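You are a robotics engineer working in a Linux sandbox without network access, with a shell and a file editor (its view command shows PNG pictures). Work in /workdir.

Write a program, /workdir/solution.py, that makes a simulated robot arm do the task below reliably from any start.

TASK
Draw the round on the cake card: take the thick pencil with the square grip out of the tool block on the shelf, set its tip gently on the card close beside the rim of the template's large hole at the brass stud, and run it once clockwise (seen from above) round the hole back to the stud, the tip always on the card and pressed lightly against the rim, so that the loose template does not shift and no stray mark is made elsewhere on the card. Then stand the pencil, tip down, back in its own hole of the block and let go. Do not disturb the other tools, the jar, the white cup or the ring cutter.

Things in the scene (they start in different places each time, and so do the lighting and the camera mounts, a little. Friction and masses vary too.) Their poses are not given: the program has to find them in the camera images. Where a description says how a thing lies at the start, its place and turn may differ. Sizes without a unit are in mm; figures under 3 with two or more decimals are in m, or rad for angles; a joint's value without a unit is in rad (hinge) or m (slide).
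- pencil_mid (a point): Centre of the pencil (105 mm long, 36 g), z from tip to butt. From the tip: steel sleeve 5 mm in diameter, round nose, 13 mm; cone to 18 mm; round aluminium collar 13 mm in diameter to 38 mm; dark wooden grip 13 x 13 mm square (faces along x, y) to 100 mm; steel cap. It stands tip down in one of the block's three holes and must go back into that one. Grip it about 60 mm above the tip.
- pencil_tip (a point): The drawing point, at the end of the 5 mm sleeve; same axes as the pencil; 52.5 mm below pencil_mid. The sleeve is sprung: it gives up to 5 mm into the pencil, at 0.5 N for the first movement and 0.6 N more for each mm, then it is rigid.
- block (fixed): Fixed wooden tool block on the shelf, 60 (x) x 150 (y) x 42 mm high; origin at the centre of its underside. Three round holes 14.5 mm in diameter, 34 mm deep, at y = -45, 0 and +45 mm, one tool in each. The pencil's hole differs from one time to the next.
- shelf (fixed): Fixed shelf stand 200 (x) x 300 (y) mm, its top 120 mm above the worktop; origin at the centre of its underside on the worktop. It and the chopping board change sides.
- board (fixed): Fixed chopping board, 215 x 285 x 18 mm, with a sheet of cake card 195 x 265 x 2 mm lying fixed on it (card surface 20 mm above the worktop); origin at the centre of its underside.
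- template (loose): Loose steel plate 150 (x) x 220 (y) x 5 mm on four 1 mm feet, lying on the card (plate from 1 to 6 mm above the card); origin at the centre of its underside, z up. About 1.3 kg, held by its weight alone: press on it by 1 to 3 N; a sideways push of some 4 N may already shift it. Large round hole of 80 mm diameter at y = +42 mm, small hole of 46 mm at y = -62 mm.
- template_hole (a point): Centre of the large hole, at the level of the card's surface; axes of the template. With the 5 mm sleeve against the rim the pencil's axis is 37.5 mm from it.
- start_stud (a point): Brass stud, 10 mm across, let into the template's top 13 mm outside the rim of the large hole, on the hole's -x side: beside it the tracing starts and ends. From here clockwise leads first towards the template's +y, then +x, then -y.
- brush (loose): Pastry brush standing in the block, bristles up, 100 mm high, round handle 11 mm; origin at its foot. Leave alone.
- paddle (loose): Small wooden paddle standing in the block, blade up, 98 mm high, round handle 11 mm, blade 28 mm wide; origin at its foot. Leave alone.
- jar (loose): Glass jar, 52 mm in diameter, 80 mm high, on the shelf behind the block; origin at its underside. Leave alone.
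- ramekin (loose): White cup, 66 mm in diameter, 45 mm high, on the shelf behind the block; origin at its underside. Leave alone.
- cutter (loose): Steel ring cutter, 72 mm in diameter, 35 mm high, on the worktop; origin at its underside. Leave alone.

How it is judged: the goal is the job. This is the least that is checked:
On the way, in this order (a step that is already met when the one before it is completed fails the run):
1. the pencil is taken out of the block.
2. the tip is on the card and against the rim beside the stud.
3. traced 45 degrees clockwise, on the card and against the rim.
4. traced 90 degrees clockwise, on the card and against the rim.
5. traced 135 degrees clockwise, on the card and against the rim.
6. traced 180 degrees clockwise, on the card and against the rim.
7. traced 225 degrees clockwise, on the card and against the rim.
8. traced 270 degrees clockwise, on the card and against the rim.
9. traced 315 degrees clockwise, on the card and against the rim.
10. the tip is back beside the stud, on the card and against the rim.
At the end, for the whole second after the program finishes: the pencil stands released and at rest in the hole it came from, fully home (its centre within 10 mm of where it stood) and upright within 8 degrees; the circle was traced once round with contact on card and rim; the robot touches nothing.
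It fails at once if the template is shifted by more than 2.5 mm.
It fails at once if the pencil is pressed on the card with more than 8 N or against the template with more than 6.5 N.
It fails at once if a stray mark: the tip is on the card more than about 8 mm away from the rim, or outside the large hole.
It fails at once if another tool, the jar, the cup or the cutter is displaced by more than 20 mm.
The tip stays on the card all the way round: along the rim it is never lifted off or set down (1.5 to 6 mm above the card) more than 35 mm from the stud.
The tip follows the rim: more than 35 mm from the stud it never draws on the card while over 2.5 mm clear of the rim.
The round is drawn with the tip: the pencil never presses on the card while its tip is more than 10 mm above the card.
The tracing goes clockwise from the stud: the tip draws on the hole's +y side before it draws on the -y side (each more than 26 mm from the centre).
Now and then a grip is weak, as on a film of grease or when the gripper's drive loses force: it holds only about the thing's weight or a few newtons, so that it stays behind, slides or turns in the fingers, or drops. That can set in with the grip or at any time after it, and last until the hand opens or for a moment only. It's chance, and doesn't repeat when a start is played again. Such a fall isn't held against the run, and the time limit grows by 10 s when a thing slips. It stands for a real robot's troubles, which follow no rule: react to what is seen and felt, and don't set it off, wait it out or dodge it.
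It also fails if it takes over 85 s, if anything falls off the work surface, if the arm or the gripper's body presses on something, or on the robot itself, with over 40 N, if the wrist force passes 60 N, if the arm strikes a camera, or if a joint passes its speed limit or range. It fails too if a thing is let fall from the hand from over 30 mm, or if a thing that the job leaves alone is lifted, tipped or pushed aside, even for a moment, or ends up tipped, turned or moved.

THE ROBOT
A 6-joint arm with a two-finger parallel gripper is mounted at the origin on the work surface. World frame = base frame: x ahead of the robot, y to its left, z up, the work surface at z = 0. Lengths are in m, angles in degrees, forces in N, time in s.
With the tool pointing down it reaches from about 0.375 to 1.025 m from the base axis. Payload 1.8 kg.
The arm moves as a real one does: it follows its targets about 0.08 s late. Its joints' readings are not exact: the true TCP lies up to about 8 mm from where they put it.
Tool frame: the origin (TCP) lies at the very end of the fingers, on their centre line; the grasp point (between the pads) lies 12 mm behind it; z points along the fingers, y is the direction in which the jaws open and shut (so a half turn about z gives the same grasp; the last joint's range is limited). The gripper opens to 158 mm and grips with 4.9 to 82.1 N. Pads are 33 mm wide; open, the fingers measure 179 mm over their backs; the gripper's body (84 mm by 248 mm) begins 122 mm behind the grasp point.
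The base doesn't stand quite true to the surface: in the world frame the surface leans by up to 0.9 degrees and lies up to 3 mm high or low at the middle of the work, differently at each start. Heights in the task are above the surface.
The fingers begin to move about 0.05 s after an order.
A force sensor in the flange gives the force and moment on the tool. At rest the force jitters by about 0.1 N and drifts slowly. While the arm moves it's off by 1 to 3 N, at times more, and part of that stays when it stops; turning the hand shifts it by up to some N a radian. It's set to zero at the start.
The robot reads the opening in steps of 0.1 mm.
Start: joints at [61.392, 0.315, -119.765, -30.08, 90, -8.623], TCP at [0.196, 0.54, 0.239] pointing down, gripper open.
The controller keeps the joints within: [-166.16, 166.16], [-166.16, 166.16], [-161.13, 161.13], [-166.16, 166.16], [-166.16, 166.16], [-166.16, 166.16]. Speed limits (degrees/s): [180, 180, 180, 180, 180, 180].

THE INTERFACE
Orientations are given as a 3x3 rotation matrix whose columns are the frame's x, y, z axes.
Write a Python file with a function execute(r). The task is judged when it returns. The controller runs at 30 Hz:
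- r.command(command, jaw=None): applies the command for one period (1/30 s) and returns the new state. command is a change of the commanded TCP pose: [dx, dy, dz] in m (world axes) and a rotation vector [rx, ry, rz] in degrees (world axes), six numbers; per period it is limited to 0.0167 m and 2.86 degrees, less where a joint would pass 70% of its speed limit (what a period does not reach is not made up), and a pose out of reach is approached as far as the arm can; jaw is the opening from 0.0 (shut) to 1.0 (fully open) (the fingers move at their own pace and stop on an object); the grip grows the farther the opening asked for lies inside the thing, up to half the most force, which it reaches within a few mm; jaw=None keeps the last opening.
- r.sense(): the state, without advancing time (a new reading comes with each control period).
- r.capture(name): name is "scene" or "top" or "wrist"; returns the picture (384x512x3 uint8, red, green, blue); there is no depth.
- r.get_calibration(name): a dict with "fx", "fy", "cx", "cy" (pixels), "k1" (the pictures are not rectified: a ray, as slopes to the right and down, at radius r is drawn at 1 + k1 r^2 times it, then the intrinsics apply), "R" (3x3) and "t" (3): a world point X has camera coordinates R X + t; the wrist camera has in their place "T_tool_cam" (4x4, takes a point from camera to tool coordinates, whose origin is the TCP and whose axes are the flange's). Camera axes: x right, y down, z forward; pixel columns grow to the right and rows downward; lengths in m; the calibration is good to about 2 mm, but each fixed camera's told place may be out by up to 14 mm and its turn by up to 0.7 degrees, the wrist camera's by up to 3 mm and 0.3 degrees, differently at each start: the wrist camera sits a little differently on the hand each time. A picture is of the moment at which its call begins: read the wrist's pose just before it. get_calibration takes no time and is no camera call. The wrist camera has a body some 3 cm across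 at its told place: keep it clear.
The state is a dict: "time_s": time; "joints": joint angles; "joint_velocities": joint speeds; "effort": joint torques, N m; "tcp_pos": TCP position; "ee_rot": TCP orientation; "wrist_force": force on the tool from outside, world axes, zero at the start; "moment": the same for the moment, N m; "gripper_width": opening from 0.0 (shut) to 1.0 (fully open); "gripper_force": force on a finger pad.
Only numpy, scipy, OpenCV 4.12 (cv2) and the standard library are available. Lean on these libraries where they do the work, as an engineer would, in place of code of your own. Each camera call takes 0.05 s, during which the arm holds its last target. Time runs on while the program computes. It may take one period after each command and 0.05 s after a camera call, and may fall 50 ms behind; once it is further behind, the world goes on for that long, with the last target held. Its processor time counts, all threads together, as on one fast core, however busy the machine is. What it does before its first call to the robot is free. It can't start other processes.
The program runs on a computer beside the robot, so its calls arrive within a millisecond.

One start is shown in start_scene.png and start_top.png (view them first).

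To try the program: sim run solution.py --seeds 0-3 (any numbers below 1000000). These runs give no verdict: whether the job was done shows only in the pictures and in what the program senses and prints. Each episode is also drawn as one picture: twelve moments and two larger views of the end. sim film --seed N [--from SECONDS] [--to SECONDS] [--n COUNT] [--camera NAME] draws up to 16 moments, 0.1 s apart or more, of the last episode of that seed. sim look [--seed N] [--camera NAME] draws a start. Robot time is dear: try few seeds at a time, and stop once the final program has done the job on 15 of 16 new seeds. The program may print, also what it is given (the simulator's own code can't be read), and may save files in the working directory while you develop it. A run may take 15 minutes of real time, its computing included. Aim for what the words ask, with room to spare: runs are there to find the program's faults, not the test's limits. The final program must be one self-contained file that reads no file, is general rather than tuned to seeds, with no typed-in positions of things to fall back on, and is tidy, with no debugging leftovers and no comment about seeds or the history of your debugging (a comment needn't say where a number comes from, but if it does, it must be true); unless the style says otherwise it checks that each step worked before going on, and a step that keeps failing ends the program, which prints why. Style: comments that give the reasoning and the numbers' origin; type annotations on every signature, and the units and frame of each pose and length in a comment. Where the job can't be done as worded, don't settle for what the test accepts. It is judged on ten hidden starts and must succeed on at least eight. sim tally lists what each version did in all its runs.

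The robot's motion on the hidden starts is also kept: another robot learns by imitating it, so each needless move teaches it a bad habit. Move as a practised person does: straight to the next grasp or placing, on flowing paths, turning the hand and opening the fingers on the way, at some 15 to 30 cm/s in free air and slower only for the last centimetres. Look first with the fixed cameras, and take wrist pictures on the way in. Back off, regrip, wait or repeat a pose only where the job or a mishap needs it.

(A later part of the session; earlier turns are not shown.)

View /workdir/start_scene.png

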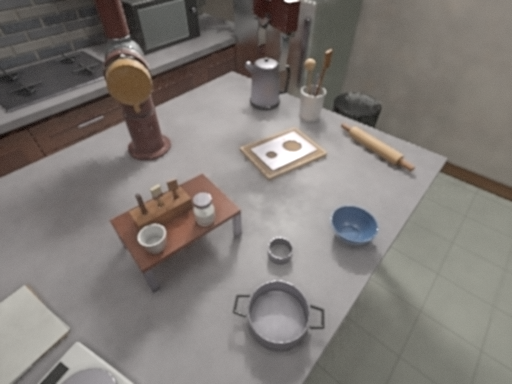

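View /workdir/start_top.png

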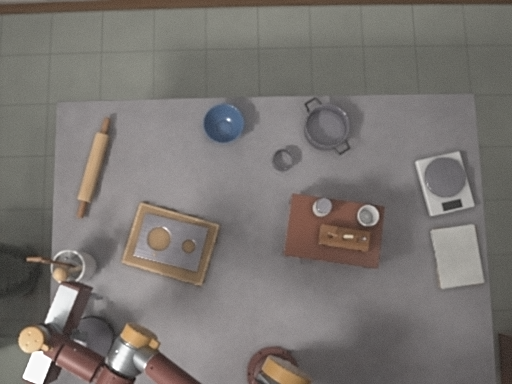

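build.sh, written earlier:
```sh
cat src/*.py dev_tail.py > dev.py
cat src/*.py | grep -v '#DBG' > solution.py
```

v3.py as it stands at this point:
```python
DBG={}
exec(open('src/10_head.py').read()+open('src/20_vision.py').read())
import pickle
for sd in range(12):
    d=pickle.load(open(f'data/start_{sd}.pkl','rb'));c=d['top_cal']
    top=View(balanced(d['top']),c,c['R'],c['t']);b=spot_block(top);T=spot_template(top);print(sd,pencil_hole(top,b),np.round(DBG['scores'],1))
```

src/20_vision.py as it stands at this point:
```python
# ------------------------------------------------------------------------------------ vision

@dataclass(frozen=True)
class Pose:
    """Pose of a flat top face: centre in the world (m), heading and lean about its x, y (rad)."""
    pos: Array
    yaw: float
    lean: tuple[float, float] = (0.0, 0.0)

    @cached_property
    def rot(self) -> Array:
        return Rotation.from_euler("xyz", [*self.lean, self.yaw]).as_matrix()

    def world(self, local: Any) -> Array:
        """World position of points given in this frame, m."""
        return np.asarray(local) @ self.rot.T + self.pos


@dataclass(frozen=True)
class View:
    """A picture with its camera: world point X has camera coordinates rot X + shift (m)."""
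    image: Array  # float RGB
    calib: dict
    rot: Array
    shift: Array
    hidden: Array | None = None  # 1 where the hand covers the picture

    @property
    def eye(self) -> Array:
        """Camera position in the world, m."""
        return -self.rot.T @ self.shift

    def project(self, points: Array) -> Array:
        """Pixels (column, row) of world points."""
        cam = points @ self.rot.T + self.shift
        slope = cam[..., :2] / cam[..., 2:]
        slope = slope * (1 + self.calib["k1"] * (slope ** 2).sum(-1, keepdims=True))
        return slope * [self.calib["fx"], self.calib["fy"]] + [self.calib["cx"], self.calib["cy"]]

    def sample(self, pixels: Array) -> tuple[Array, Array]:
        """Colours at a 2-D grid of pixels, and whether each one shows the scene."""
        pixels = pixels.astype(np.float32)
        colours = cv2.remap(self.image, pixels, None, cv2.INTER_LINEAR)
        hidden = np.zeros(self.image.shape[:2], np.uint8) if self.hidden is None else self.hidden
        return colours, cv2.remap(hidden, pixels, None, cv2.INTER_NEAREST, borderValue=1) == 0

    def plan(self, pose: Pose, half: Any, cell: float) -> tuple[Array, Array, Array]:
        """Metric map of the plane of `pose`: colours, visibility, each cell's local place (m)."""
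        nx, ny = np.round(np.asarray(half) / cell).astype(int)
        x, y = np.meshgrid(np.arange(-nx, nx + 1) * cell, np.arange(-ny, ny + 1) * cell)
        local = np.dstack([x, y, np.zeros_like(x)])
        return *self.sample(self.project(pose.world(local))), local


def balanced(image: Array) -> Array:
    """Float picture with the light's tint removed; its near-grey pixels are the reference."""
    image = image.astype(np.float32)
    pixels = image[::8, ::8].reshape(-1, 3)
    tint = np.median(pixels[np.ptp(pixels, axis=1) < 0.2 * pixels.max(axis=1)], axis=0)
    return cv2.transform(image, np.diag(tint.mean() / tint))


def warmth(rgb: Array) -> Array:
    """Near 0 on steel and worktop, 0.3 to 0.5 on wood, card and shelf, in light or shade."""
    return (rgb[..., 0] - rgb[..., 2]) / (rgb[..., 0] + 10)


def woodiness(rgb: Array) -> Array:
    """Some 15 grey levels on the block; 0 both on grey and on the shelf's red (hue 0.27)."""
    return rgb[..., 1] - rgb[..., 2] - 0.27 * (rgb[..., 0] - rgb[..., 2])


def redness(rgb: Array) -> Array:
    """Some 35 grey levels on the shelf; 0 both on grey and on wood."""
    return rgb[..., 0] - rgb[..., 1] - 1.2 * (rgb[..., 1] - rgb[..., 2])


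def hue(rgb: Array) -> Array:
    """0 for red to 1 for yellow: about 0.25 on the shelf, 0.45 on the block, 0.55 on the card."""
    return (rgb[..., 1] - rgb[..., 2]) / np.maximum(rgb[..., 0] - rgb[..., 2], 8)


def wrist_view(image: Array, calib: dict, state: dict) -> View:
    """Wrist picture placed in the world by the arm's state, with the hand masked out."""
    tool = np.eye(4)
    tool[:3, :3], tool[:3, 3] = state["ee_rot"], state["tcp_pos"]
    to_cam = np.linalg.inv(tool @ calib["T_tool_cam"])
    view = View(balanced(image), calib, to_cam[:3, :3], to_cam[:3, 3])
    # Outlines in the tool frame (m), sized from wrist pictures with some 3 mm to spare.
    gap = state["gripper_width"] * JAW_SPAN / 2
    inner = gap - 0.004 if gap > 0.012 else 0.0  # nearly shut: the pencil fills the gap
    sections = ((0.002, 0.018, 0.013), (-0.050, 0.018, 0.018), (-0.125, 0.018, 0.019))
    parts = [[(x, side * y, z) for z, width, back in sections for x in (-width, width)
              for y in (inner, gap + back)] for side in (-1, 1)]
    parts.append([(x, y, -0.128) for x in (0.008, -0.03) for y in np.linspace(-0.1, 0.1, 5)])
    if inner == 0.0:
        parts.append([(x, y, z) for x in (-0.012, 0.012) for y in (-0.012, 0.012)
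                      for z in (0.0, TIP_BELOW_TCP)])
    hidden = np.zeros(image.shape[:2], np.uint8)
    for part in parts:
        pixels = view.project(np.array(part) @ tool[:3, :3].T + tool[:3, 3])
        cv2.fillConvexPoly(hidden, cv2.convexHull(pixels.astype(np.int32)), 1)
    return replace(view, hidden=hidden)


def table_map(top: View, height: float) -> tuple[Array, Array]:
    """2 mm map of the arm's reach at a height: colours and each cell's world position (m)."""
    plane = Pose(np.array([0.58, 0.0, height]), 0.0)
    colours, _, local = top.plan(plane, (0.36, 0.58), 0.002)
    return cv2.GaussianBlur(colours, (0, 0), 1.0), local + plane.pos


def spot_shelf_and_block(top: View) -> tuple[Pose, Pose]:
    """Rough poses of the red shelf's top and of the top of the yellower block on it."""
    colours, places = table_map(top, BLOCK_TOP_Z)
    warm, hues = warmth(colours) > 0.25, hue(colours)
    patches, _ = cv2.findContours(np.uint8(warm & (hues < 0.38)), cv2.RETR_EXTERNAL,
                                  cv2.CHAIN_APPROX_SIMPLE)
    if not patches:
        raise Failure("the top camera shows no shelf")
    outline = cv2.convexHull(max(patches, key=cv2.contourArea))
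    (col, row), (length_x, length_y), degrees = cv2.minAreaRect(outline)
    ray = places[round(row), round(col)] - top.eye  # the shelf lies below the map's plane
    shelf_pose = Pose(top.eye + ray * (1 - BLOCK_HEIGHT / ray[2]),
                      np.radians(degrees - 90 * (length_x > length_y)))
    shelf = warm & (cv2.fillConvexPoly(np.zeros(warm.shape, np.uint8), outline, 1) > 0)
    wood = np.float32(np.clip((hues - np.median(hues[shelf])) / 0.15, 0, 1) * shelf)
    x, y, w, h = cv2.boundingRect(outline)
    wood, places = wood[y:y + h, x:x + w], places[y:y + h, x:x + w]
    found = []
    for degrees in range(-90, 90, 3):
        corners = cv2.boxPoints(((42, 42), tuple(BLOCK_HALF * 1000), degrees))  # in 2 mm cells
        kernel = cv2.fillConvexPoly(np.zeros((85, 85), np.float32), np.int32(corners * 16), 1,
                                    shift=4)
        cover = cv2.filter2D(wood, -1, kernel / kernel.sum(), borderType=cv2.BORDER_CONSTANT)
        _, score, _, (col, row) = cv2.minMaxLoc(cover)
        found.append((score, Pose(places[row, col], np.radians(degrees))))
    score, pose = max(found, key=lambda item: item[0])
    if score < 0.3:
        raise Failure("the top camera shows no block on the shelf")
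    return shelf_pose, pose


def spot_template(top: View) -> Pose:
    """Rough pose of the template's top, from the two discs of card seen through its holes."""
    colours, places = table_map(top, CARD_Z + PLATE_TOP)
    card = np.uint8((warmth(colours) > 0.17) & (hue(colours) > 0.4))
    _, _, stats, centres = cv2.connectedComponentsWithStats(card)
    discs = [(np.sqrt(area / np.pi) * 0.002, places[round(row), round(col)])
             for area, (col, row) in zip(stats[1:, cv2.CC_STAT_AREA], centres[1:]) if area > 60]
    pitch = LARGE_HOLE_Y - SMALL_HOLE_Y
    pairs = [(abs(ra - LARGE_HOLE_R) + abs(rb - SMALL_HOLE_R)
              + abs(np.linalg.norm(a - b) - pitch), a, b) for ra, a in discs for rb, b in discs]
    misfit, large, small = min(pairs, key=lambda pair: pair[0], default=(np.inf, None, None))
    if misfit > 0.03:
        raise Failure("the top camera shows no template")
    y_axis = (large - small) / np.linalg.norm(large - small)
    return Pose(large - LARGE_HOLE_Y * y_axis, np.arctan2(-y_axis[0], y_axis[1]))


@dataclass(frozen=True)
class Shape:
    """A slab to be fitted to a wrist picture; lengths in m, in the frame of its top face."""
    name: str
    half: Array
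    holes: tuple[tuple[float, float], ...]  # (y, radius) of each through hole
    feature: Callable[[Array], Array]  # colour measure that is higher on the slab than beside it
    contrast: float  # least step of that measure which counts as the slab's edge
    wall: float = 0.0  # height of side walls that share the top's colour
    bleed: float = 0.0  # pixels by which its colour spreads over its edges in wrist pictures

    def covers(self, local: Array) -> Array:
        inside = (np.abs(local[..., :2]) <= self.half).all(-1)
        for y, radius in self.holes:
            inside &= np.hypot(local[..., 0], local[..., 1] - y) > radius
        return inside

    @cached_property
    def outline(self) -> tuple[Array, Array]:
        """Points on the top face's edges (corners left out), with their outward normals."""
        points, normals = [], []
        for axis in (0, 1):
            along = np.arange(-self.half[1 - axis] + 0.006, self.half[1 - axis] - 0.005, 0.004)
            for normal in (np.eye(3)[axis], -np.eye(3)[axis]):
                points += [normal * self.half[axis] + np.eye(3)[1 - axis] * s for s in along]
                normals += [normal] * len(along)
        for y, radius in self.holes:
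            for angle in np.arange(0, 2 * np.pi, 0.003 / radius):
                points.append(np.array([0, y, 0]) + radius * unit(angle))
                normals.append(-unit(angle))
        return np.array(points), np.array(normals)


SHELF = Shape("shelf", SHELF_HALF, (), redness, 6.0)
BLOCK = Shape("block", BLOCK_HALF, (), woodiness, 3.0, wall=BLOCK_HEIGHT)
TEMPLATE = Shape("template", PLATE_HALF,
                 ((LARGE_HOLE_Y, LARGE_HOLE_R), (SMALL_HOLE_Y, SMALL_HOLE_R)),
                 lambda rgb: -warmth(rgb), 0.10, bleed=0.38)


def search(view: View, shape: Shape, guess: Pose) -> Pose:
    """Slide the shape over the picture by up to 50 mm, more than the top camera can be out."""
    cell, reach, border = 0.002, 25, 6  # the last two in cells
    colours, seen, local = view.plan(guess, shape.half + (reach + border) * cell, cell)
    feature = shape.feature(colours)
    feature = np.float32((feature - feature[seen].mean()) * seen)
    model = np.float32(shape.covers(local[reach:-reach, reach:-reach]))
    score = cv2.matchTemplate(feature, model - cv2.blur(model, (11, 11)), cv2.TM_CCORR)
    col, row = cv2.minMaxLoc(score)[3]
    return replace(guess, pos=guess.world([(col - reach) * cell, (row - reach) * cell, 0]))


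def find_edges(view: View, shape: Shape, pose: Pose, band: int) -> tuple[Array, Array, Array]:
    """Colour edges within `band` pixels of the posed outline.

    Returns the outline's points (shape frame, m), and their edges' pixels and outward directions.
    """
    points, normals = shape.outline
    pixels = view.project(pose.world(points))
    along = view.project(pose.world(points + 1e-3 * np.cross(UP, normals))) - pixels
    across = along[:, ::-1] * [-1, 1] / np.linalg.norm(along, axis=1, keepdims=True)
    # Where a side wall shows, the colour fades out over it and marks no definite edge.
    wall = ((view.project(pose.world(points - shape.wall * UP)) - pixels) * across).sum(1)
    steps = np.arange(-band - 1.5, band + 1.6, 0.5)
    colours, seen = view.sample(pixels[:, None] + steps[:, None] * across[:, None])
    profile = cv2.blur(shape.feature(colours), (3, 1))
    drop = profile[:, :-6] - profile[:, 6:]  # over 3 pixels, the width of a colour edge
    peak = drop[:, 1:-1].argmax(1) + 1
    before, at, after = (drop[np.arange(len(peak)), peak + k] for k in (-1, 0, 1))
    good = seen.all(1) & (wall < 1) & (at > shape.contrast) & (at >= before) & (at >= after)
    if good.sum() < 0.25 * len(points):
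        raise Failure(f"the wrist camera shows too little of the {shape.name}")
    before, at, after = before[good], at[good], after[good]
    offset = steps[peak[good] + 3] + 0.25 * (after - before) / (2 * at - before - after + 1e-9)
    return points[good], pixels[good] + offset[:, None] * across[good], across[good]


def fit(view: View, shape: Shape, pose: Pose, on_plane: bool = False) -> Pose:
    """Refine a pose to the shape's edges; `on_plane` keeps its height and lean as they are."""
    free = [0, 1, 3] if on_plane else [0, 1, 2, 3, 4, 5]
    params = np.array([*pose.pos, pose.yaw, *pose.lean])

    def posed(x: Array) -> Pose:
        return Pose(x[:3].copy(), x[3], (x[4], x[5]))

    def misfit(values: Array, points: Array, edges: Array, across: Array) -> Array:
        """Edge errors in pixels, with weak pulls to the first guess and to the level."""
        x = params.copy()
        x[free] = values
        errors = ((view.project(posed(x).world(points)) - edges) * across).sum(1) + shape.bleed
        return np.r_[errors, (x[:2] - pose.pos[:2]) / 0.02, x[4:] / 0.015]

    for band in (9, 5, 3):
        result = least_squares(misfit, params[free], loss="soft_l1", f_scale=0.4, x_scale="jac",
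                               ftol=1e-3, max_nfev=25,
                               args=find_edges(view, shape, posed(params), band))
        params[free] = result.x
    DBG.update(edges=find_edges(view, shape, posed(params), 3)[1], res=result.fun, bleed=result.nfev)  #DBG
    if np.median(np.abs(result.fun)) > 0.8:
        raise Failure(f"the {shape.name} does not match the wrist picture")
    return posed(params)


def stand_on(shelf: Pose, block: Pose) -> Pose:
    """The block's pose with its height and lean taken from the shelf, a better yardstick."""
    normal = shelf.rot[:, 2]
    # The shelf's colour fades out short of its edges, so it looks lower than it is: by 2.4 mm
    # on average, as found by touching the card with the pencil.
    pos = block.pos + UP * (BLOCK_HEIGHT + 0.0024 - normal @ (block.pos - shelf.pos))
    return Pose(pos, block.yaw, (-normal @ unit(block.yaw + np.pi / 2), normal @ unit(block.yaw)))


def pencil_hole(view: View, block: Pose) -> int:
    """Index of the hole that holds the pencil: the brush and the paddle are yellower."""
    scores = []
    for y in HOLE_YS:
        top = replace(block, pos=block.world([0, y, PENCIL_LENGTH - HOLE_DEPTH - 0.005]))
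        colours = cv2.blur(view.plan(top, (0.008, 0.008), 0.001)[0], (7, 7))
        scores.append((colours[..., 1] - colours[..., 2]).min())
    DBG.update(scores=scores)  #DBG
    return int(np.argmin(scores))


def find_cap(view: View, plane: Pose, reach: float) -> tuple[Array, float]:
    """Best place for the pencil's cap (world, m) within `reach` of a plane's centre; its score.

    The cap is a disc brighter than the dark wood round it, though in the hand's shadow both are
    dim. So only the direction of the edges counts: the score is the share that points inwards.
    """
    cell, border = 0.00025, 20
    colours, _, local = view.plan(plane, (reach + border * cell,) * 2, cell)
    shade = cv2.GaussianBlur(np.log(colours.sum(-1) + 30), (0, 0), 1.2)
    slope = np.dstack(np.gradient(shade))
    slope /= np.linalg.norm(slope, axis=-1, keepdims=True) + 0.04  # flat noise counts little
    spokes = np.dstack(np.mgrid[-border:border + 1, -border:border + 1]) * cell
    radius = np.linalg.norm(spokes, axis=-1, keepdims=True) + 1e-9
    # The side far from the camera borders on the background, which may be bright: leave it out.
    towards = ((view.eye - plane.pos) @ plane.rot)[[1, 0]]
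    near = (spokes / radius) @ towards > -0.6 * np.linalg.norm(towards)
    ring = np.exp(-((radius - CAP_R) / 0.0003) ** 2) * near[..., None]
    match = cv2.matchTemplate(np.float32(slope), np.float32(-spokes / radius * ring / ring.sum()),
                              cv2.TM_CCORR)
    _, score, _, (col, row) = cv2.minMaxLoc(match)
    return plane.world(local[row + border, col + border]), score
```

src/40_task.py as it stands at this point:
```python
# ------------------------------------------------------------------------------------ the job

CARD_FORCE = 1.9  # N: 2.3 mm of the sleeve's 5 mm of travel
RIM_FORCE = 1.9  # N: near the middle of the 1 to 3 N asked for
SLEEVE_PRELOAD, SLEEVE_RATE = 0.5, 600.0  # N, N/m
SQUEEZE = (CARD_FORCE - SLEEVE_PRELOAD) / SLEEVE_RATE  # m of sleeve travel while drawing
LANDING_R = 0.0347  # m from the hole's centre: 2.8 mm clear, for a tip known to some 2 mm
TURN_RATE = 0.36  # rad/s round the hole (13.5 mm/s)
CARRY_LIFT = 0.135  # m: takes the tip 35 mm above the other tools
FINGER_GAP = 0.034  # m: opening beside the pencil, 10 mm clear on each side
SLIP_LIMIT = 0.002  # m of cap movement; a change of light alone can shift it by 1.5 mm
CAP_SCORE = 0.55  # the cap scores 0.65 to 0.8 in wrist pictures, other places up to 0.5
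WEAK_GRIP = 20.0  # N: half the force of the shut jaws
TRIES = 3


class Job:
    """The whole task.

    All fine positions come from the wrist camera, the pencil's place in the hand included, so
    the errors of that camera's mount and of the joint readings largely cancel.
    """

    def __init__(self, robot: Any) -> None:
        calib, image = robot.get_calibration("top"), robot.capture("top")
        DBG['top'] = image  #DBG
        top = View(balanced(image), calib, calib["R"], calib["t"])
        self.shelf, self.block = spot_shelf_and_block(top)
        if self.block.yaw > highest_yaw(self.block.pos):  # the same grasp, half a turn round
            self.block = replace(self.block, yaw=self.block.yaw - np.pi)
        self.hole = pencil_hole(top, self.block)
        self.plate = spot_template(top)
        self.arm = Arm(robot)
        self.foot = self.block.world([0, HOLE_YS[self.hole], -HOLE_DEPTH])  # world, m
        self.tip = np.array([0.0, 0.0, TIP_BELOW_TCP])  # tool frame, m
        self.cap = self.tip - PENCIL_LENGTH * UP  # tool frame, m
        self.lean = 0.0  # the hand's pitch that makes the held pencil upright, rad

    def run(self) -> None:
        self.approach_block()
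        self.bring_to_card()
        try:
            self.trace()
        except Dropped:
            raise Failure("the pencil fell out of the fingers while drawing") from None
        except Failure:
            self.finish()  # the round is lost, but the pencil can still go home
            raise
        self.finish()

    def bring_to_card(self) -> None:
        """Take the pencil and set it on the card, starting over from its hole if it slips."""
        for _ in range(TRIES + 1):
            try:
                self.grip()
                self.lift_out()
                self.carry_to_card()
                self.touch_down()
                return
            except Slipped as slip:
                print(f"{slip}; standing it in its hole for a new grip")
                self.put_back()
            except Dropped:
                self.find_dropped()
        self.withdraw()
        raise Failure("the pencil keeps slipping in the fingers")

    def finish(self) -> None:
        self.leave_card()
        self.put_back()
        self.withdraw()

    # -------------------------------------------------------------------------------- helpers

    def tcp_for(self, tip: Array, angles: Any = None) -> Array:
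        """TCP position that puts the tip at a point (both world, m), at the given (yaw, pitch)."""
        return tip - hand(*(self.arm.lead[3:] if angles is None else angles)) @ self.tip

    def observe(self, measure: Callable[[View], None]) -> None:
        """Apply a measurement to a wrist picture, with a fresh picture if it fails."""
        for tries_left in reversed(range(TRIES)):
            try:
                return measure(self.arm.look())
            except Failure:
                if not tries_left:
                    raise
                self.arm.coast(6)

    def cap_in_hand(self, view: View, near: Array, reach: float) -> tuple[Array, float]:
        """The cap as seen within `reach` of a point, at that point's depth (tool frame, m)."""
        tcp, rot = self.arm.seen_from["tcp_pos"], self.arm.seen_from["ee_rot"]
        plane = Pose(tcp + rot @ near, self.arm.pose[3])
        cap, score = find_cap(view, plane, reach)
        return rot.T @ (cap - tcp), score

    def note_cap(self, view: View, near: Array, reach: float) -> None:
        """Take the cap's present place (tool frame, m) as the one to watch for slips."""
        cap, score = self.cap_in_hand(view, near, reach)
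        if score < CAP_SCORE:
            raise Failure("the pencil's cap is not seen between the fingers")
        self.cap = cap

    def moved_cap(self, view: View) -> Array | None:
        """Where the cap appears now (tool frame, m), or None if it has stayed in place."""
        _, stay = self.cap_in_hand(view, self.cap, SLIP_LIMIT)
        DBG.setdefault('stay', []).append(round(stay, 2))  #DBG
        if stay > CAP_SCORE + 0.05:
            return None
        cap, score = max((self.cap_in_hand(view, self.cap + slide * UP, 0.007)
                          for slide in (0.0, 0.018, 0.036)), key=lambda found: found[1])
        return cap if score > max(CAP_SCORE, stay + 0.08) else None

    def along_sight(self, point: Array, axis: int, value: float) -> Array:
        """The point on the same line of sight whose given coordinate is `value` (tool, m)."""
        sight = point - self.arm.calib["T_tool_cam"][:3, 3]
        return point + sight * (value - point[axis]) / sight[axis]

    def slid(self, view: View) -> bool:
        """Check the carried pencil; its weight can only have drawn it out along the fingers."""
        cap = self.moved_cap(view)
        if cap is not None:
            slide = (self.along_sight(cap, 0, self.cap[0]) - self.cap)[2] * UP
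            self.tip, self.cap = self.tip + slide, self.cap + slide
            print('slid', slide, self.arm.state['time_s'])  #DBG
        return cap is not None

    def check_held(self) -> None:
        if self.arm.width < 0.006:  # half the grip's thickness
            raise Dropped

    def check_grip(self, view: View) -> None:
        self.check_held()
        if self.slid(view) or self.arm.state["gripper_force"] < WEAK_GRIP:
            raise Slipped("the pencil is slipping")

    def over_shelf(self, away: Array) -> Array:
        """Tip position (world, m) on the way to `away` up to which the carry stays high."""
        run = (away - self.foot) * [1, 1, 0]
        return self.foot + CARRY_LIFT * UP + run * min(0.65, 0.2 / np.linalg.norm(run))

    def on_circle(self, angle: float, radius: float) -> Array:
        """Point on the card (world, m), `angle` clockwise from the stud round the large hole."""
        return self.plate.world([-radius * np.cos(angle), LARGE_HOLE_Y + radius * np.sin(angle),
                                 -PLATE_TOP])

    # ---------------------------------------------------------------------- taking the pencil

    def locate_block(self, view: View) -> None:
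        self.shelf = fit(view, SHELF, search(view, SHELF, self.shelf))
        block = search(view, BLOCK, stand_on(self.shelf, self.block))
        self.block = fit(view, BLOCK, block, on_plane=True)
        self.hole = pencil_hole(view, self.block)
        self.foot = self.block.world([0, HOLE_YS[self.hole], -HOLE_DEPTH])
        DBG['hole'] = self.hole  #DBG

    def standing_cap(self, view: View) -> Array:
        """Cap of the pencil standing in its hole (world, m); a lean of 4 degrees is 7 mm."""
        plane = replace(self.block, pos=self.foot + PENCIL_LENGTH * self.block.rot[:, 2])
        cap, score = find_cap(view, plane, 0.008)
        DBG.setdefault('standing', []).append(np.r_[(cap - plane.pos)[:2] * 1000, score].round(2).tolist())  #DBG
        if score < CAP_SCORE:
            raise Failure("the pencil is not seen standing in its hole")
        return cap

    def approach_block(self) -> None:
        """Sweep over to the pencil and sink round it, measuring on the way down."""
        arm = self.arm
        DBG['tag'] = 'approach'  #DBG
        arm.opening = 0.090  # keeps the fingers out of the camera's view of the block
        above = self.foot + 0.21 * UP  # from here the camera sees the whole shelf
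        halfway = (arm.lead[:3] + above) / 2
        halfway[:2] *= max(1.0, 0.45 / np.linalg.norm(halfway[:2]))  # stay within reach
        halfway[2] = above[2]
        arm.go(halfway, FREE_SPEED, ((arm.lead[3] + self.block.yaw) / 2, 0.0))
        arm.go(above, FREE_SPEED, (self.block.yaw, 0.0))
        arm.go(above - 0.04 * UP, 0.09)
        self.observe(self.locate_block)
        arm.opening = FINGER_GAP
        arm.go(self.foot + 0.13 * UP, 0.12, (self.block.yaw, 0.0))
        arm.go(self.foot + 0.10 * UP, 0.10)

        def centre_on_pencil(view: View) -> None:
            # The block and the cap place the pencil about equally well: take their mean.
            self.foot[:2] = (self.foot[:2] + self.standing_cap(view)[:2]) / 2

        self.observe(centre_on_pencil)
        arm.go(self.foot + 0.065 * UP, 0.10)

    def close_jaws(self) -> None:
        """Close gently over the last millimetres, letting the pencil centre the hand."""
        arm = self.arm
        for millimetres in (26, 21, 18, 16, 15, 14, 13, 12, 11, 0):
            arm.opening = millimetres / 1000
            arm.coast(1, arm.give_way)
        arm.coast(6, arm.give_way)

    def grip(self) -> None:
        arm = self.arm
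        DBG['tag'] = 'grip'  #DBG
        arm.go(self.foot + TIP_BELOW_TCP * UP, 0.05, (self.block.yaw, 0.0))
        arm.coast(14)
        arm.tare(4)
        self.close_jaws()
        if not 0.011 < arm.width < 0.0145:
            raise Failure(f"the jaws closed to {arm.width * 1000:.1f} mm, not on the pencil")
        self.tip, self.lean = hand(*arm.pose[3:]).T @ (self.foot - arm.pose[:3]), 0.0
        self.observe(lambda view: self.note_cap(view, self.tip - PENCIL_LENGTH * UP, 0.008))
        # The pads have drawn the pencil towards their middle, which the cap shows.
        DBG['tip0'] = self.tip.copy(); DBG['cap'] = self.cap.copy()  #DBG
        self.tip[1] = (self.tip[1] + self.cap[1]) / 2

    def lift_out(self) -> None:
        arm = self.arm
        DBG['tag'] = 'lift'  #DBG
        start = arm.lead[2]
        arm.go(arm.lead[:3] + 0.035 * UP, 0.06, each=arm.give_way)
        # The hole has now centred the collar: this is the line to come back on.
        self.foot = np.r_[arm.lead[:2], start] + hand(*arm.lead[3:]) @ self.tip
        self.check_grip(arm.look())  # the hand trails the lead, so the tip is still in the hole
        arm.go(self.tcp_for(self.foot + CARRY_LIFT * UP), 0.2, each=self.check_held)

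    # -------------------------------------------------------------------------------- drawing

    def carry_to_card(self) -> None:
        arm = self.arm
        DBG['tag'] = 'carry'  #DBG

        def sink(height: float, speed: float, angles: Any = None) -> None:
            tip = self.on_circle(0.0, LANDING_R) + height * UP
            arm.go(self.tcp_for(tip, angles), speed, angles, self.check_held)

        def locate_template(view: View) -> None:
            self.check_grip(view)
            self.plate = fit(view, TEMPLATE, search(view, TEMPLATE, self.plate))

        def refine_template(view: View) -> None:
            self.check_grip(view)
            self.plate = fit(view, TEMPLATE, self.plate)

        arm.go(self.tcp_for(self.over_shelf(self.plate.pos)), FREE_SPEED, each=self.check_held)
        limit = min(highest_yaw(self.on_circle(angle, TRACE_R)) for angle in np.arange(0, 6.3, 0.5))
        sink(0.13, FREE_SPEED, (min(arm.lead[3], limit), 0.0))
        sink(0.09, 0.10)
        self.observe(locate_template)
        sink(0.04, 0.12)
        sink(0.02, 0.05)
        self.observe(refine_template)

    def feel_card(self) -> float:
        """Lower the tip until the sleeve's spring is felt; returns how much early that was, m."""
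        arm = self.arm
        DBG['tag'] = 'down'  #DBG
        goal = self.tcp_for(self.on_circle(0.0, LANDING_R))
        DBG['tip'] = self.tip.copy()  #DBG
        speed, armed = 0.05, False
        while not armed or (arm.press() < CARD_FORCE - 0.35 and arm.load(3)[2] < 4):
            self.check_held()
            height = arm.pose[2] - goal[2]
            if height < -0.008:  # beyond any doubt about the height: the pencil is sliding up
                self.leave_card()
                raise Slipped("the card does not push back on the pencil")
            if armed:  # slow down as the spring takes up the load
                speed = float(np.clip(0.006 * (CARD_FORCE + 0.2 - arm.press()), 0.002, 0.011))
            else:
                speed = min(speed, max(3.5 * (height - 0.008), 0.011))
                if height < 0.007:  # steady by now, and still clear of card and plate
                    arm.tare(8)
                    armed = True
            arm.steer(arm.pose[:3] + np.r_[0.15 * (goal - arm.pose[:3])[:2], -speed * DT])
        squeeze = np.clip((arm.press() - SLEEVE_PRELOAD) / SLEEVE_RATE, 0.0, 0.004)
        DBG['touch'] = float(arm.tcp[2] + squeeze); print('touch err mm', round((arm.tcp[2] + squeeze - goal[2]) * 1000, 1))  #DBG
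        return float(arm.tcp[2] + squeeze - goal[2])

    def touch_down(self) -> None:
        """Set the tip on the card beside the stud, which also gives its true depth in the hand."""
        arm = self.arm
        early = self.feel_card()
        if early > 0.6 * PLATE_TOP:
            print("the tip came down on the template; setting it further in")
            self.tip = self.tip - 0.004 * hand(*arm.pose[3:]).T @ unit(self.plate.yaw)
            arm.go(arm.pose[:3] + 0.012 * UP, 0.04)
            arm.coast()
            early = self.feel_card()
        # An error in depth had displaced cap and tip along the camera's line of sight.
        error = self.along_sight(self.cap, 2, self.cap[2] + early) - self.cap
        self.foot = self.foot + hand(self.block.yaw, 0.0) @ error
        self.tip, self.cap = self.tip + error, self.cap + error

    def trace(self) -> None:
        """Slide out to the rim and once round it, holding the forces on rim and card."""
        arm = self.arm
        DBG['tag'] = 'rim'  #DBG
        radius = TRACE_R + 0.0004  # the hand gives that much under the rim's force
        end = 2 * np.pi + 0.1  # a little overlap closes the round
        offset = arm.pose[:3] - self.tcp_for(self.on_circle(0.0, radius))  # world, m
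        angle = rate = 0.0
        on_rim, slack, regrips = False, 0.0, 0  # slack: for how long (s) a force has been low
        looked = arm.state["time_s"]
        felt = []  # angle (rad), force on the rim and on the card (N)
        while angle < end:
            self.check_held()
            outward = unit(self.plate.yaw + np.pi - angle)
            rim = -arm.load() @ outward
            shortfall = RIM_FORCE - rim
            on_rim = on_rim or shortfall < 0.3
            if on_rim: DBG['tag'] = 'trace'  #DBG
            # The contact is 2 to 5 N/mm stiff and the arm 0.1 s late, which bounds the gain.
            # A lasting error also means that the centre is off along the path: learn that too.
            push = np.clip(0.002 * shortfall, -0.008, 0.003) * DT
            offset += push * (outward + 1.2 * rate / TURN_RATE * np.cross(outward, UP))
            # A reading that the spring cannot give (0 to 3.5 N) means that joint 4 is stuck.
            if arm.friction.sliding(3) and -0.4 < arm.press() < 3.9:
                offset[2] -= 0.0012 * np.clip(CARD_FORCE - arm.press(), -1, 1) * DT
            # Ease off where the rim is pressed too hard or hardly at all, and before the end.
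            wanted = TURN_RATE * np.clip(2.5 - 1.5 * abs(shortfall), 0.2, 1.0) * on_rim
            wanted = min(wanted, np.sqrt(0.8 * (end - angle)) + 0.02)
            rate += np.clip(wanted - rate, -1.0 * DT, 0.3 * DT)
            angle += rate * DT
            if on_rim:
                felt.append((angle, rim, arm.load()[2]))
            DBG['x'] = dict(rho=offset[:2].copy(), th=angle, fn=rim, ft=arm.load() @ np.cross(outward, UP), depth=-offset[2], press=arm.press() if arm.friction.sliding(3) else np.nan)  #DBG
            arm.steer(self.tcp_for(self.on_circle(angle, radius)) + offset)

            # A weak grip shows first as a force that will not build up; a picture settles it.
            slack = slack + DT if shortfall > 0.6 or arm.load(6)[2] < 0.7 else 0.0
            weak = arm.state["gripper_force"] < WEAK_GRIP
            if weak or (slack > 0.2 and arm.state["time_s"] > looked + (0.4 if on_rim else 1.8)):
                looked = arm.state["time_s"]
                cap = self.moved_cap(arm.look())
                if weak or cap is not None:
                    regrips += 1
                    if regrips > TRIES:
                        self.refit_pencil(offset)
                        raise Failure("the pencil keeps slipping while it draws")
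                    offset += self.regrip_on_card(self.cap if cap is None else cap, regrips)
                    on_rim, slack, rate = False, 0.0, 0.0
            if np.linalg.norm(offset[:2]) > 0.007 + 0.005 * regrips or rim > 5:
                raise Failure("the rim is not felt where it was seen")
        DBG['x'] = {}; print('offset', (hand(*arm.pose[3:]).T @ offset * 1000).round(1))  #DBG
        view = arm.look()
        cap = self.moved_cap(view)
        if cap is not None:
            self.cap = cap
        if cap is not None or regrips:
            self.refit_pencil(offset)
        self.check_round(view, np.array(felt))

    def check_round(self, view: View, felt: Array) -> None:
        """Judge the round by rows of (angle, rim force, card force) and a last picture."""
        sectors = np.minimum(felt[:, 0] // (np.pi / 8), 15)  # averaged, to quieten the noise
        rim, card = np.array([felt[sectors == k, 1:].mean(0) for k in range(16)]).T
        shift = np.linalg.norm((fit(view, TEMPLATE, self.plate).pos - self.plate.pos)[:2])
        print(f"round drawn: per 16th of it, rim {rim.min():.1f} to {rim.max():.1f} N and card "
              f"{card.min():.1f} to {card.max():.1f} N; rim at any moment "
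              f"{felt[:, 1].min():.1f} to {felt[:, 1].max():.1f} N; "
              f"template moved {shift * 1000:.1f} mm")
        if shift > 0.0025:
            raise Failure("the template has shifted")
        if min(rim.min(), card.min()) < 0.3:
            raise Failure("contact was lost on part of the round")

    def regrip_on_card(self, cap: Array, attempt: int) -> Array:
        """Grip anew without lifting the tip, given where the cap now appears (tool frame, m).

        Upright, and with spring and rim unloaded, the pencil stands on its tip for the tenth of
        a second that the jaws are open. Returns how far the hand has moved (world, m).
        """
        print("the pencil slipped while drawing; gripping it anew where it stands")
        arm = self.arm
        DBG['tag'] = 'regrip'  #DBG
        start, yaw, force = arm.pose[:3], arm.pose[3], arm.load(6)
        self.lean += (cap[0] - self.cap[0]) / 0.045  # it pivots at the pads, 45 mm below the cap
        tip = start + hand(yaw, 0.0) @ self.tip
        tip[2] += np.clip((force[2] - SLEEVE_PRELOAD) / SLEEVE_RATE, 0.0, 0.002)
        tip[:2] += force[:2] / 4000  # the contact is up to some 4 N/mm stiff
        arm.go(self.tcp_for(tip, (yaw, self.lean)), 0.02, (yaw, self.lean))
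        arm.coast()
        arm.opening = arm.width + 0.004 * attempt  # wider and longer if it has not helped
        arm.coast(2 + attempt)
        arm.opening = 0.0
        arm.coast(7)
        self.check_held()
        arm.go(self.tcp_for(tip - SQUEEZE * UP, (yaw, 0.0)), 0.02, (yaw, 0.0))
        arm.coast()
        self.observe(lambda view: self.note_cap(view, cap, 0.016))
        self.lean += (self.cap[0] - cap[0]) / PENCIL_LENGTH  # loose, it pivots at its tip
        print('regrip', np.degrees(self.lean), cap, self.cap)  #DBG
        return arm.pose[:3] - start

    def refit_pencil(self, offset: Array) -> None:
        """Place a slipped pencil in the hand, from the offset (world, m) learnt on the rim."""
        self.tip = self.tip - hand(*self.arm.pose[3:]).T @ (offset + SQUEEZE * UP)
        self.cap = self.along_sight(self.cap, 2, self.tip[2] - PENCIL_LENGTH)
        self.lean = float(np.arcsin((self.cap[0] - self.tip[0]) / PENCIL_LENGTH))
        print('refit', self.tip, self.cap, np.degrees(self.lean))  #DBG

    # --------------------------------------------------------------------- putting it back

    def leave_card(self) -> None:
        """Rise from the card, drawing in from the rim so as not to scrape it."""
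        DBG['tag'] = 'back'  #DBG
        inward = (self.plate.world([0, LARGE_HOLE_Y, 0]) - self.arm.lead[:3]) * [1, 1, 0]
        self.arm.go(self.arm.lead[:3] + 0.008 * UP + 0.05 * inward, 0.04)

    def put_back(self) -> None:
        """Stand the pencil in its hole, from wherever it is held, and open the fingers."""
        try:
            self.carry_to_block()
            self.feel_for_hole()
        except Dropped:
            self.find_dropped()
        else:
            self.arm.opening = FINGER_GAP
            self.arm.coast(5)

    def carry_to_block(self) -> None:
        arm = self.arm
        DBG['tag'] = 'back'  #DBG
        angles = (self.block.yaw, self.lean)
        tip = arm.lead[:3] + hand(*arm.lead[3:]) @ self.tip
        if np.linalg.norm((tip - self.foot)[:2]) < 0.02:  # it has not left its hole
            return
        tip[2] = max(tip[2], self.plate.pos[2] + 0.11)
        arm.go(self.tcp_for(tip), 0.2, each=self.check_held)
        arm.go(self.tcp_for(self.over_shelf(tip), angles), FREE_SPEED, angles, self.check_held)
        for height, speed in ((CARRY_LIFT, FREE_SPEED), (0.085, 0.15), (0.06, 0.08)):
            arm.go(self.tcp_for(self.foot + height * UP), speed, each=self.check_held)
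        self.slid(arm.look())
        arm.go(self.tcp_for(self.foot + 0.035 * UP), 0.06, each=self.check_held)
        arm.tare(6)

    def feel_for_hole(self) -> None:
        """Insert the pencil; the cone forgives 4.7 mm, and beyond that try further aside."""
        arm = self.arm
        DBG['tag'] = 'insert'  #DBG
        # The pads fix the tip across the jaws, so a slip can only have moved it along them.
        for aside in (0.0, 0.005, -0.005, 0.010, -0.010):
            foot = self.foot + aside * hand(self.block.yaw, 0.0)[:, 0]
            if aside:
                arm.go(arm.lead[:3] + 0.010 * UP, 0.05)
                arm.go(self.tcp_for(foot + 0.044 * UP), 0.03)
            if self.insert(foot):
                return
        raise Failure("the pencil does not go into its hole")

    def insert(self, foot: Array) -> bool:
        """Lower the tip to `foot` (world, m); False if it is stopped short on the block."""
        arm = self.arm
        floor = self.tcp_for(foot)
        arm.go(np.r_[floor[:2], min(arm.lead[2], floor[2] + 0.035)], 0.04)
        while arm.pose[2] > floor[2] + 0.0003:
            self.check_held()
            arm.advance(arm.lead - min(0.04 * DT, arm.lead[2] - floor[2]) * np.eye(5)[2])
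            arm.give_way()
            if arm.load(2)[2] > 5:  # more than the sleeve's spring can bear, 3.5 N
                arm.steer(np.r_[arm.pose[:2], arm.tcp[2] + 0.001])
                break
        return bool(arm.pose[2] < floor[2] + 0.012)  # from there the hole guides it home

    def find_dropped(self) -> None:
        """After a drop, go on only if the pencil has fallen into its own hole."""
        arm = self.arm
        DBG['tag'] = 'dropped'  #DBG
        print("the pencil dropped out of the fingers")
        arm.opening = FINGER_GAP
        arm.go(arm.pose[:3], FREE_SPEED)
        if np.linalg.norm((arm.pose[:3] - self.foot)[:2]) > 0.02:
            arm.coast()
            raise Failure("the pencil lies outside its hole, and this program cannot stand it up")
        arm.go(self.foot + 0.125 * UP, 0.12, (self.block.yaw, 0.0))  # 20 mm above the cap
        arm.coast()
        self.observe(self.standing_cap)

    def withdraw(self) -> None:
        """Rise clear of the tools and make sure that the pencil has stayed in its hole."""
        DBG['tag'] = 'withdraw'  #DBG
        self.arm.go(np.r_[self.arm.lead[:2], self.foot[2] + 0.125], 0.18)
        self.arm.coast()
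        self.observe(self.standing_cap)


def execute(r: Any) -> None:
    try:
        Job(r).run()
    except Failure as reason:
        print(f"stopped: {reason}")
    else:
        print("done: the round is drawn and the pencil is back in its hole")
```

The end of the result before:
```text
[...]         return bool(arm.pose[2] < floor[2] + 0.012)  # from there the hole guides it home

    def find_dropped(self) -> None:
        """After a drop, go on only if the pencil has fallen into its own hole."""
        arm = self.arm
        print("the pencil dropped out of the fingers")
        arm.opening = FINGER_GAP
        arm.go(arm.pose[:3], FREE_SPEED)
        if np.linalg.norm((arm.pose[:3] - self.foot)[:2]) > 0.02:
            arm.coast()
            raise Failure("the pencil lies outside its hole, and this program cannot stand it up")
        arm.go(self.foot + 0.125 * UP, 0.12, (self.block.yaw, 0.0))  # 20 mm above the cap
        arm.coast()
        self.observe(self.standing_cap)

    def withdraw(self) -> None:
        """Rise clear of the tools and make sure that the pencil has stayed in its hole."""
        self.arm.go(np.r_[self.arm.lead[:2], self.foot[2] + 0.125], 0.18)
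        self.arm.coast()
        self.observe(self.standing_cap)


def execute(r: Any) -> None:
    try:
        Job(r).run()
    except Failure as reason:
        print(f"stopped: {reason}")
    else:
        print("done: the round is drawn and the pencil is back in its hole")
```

```bash
cd /workdir; sed -i 's/Some 15 grey levels on the block/Some 10 grey levels on the block/; s/Some 35 grey levels on the shelf/Some 30 grey levels on the shelf/' src/20_vision.py
sed -i 's/The contact is 2 to 5 N\/mm stiff and the arm 0.1 s late/The contact is some 3 N\/mm stiff and the arm 0.08 s late/; s|tip\[:2\] += force\[:2\] / 4000  # .*|tip[:2] += force[:2] / 3000  # the contact is some 3 N/mm stiff|' src/40_task.py
sed -i 's/^    def covers(self, local: Array) -> Array:/&\n        """Which of these points (shape frame, m) lie on the top face."""/' src/20_vision.py
sh build.sh; mkdir -p tops; for s in $(seq 200 259); do f=$(sim look --seed $s --camera top | awk '{print $2}'); mv $f tops/$s.png; done
cat > v10.py <<'E'
DBG={}
src=open('src/10_head.py').read()+open('src/20_vision.py').read()
exec(src.replace("    if misfit > 0.03","    DBG['mis']=misfit\n    if misfit > 0.03").replace("    if score < 0.3:","    DBG['bs']=score\n    if score < 0.3:"))
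import pickle
c=pickle.load(open('data/start_4.pkl','rb'))['top_cal'];O=[];A=[]
for s in range(200,260):
    im=cv2.imread(f'tops/{s}.png');v=View(balanced(im[...,::-1]),c,c['R'],c['t'])
    try: sh,b=spot_shelf_and_block(v);T=spot_template(v);h=pencil_hole(v,b)
    except Failure as e: print(s,e);continue
    sc=sorted(DBG['scores']);H=T.world([0,.042,0]);A.append([DBG['bs'],DBG['mis']*1e3,sc[1]-sc[0],np.degrees(b.yaw),*b.pos[:2],*H[:2],np.hypot(*H[:2]),np.linalg.norm((H-b.pos)[:2]),np.degrees(np.arctan2(b.pos[1],b.pos[0])-np.arcsin(.0862/np.hypot(*b.pos[:2]))-b.yaw)-90])
    for p,hf in((sh,SHELF_HALF),(b,BLOCK_HALF),(T,PLATE_HALF)):
        cv2.polylines(im,[np.int32(v.project(p.world([[x*hf[0],y*hf[1],0] for x,y in((1,1),(1,-1),(-1,-1),(-1,1))]))*8)],True,(0,255,0),1,cv2.LINE_AA,3)
    for p in (T.world([-.053,.042,0]),b.world([0,HOLE_YS[h],.066])):cv2.circle(im,tuple(np.int32(v.project(p))),5,(255,255,0))
    O.append(im[125:305,105:435])
np.set_printoptions(precision=2,suppress=True);print(np.min(A,0));print(np.max(A,0))
O+=[O[0]*0]*(-len(O)%6);cv2.imwrite('m.png',np.vstack([np.hstack(O[i:i+6]) for i in range(0,len(O),6)]))
E
python3 v10.py
```

View /workdir/m.png

```text
243 the top camera shows no template
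249 the top camera shows no template
[   0.52    2.61    4.    -36.      0.38   -0.36    0.37   -0.37    0.46
    0.32 -158.36]
[  0.94  21.66  10.63  48.     0.63   0.36   0.66   0.39   0.74   0.68
 -40.04]
```

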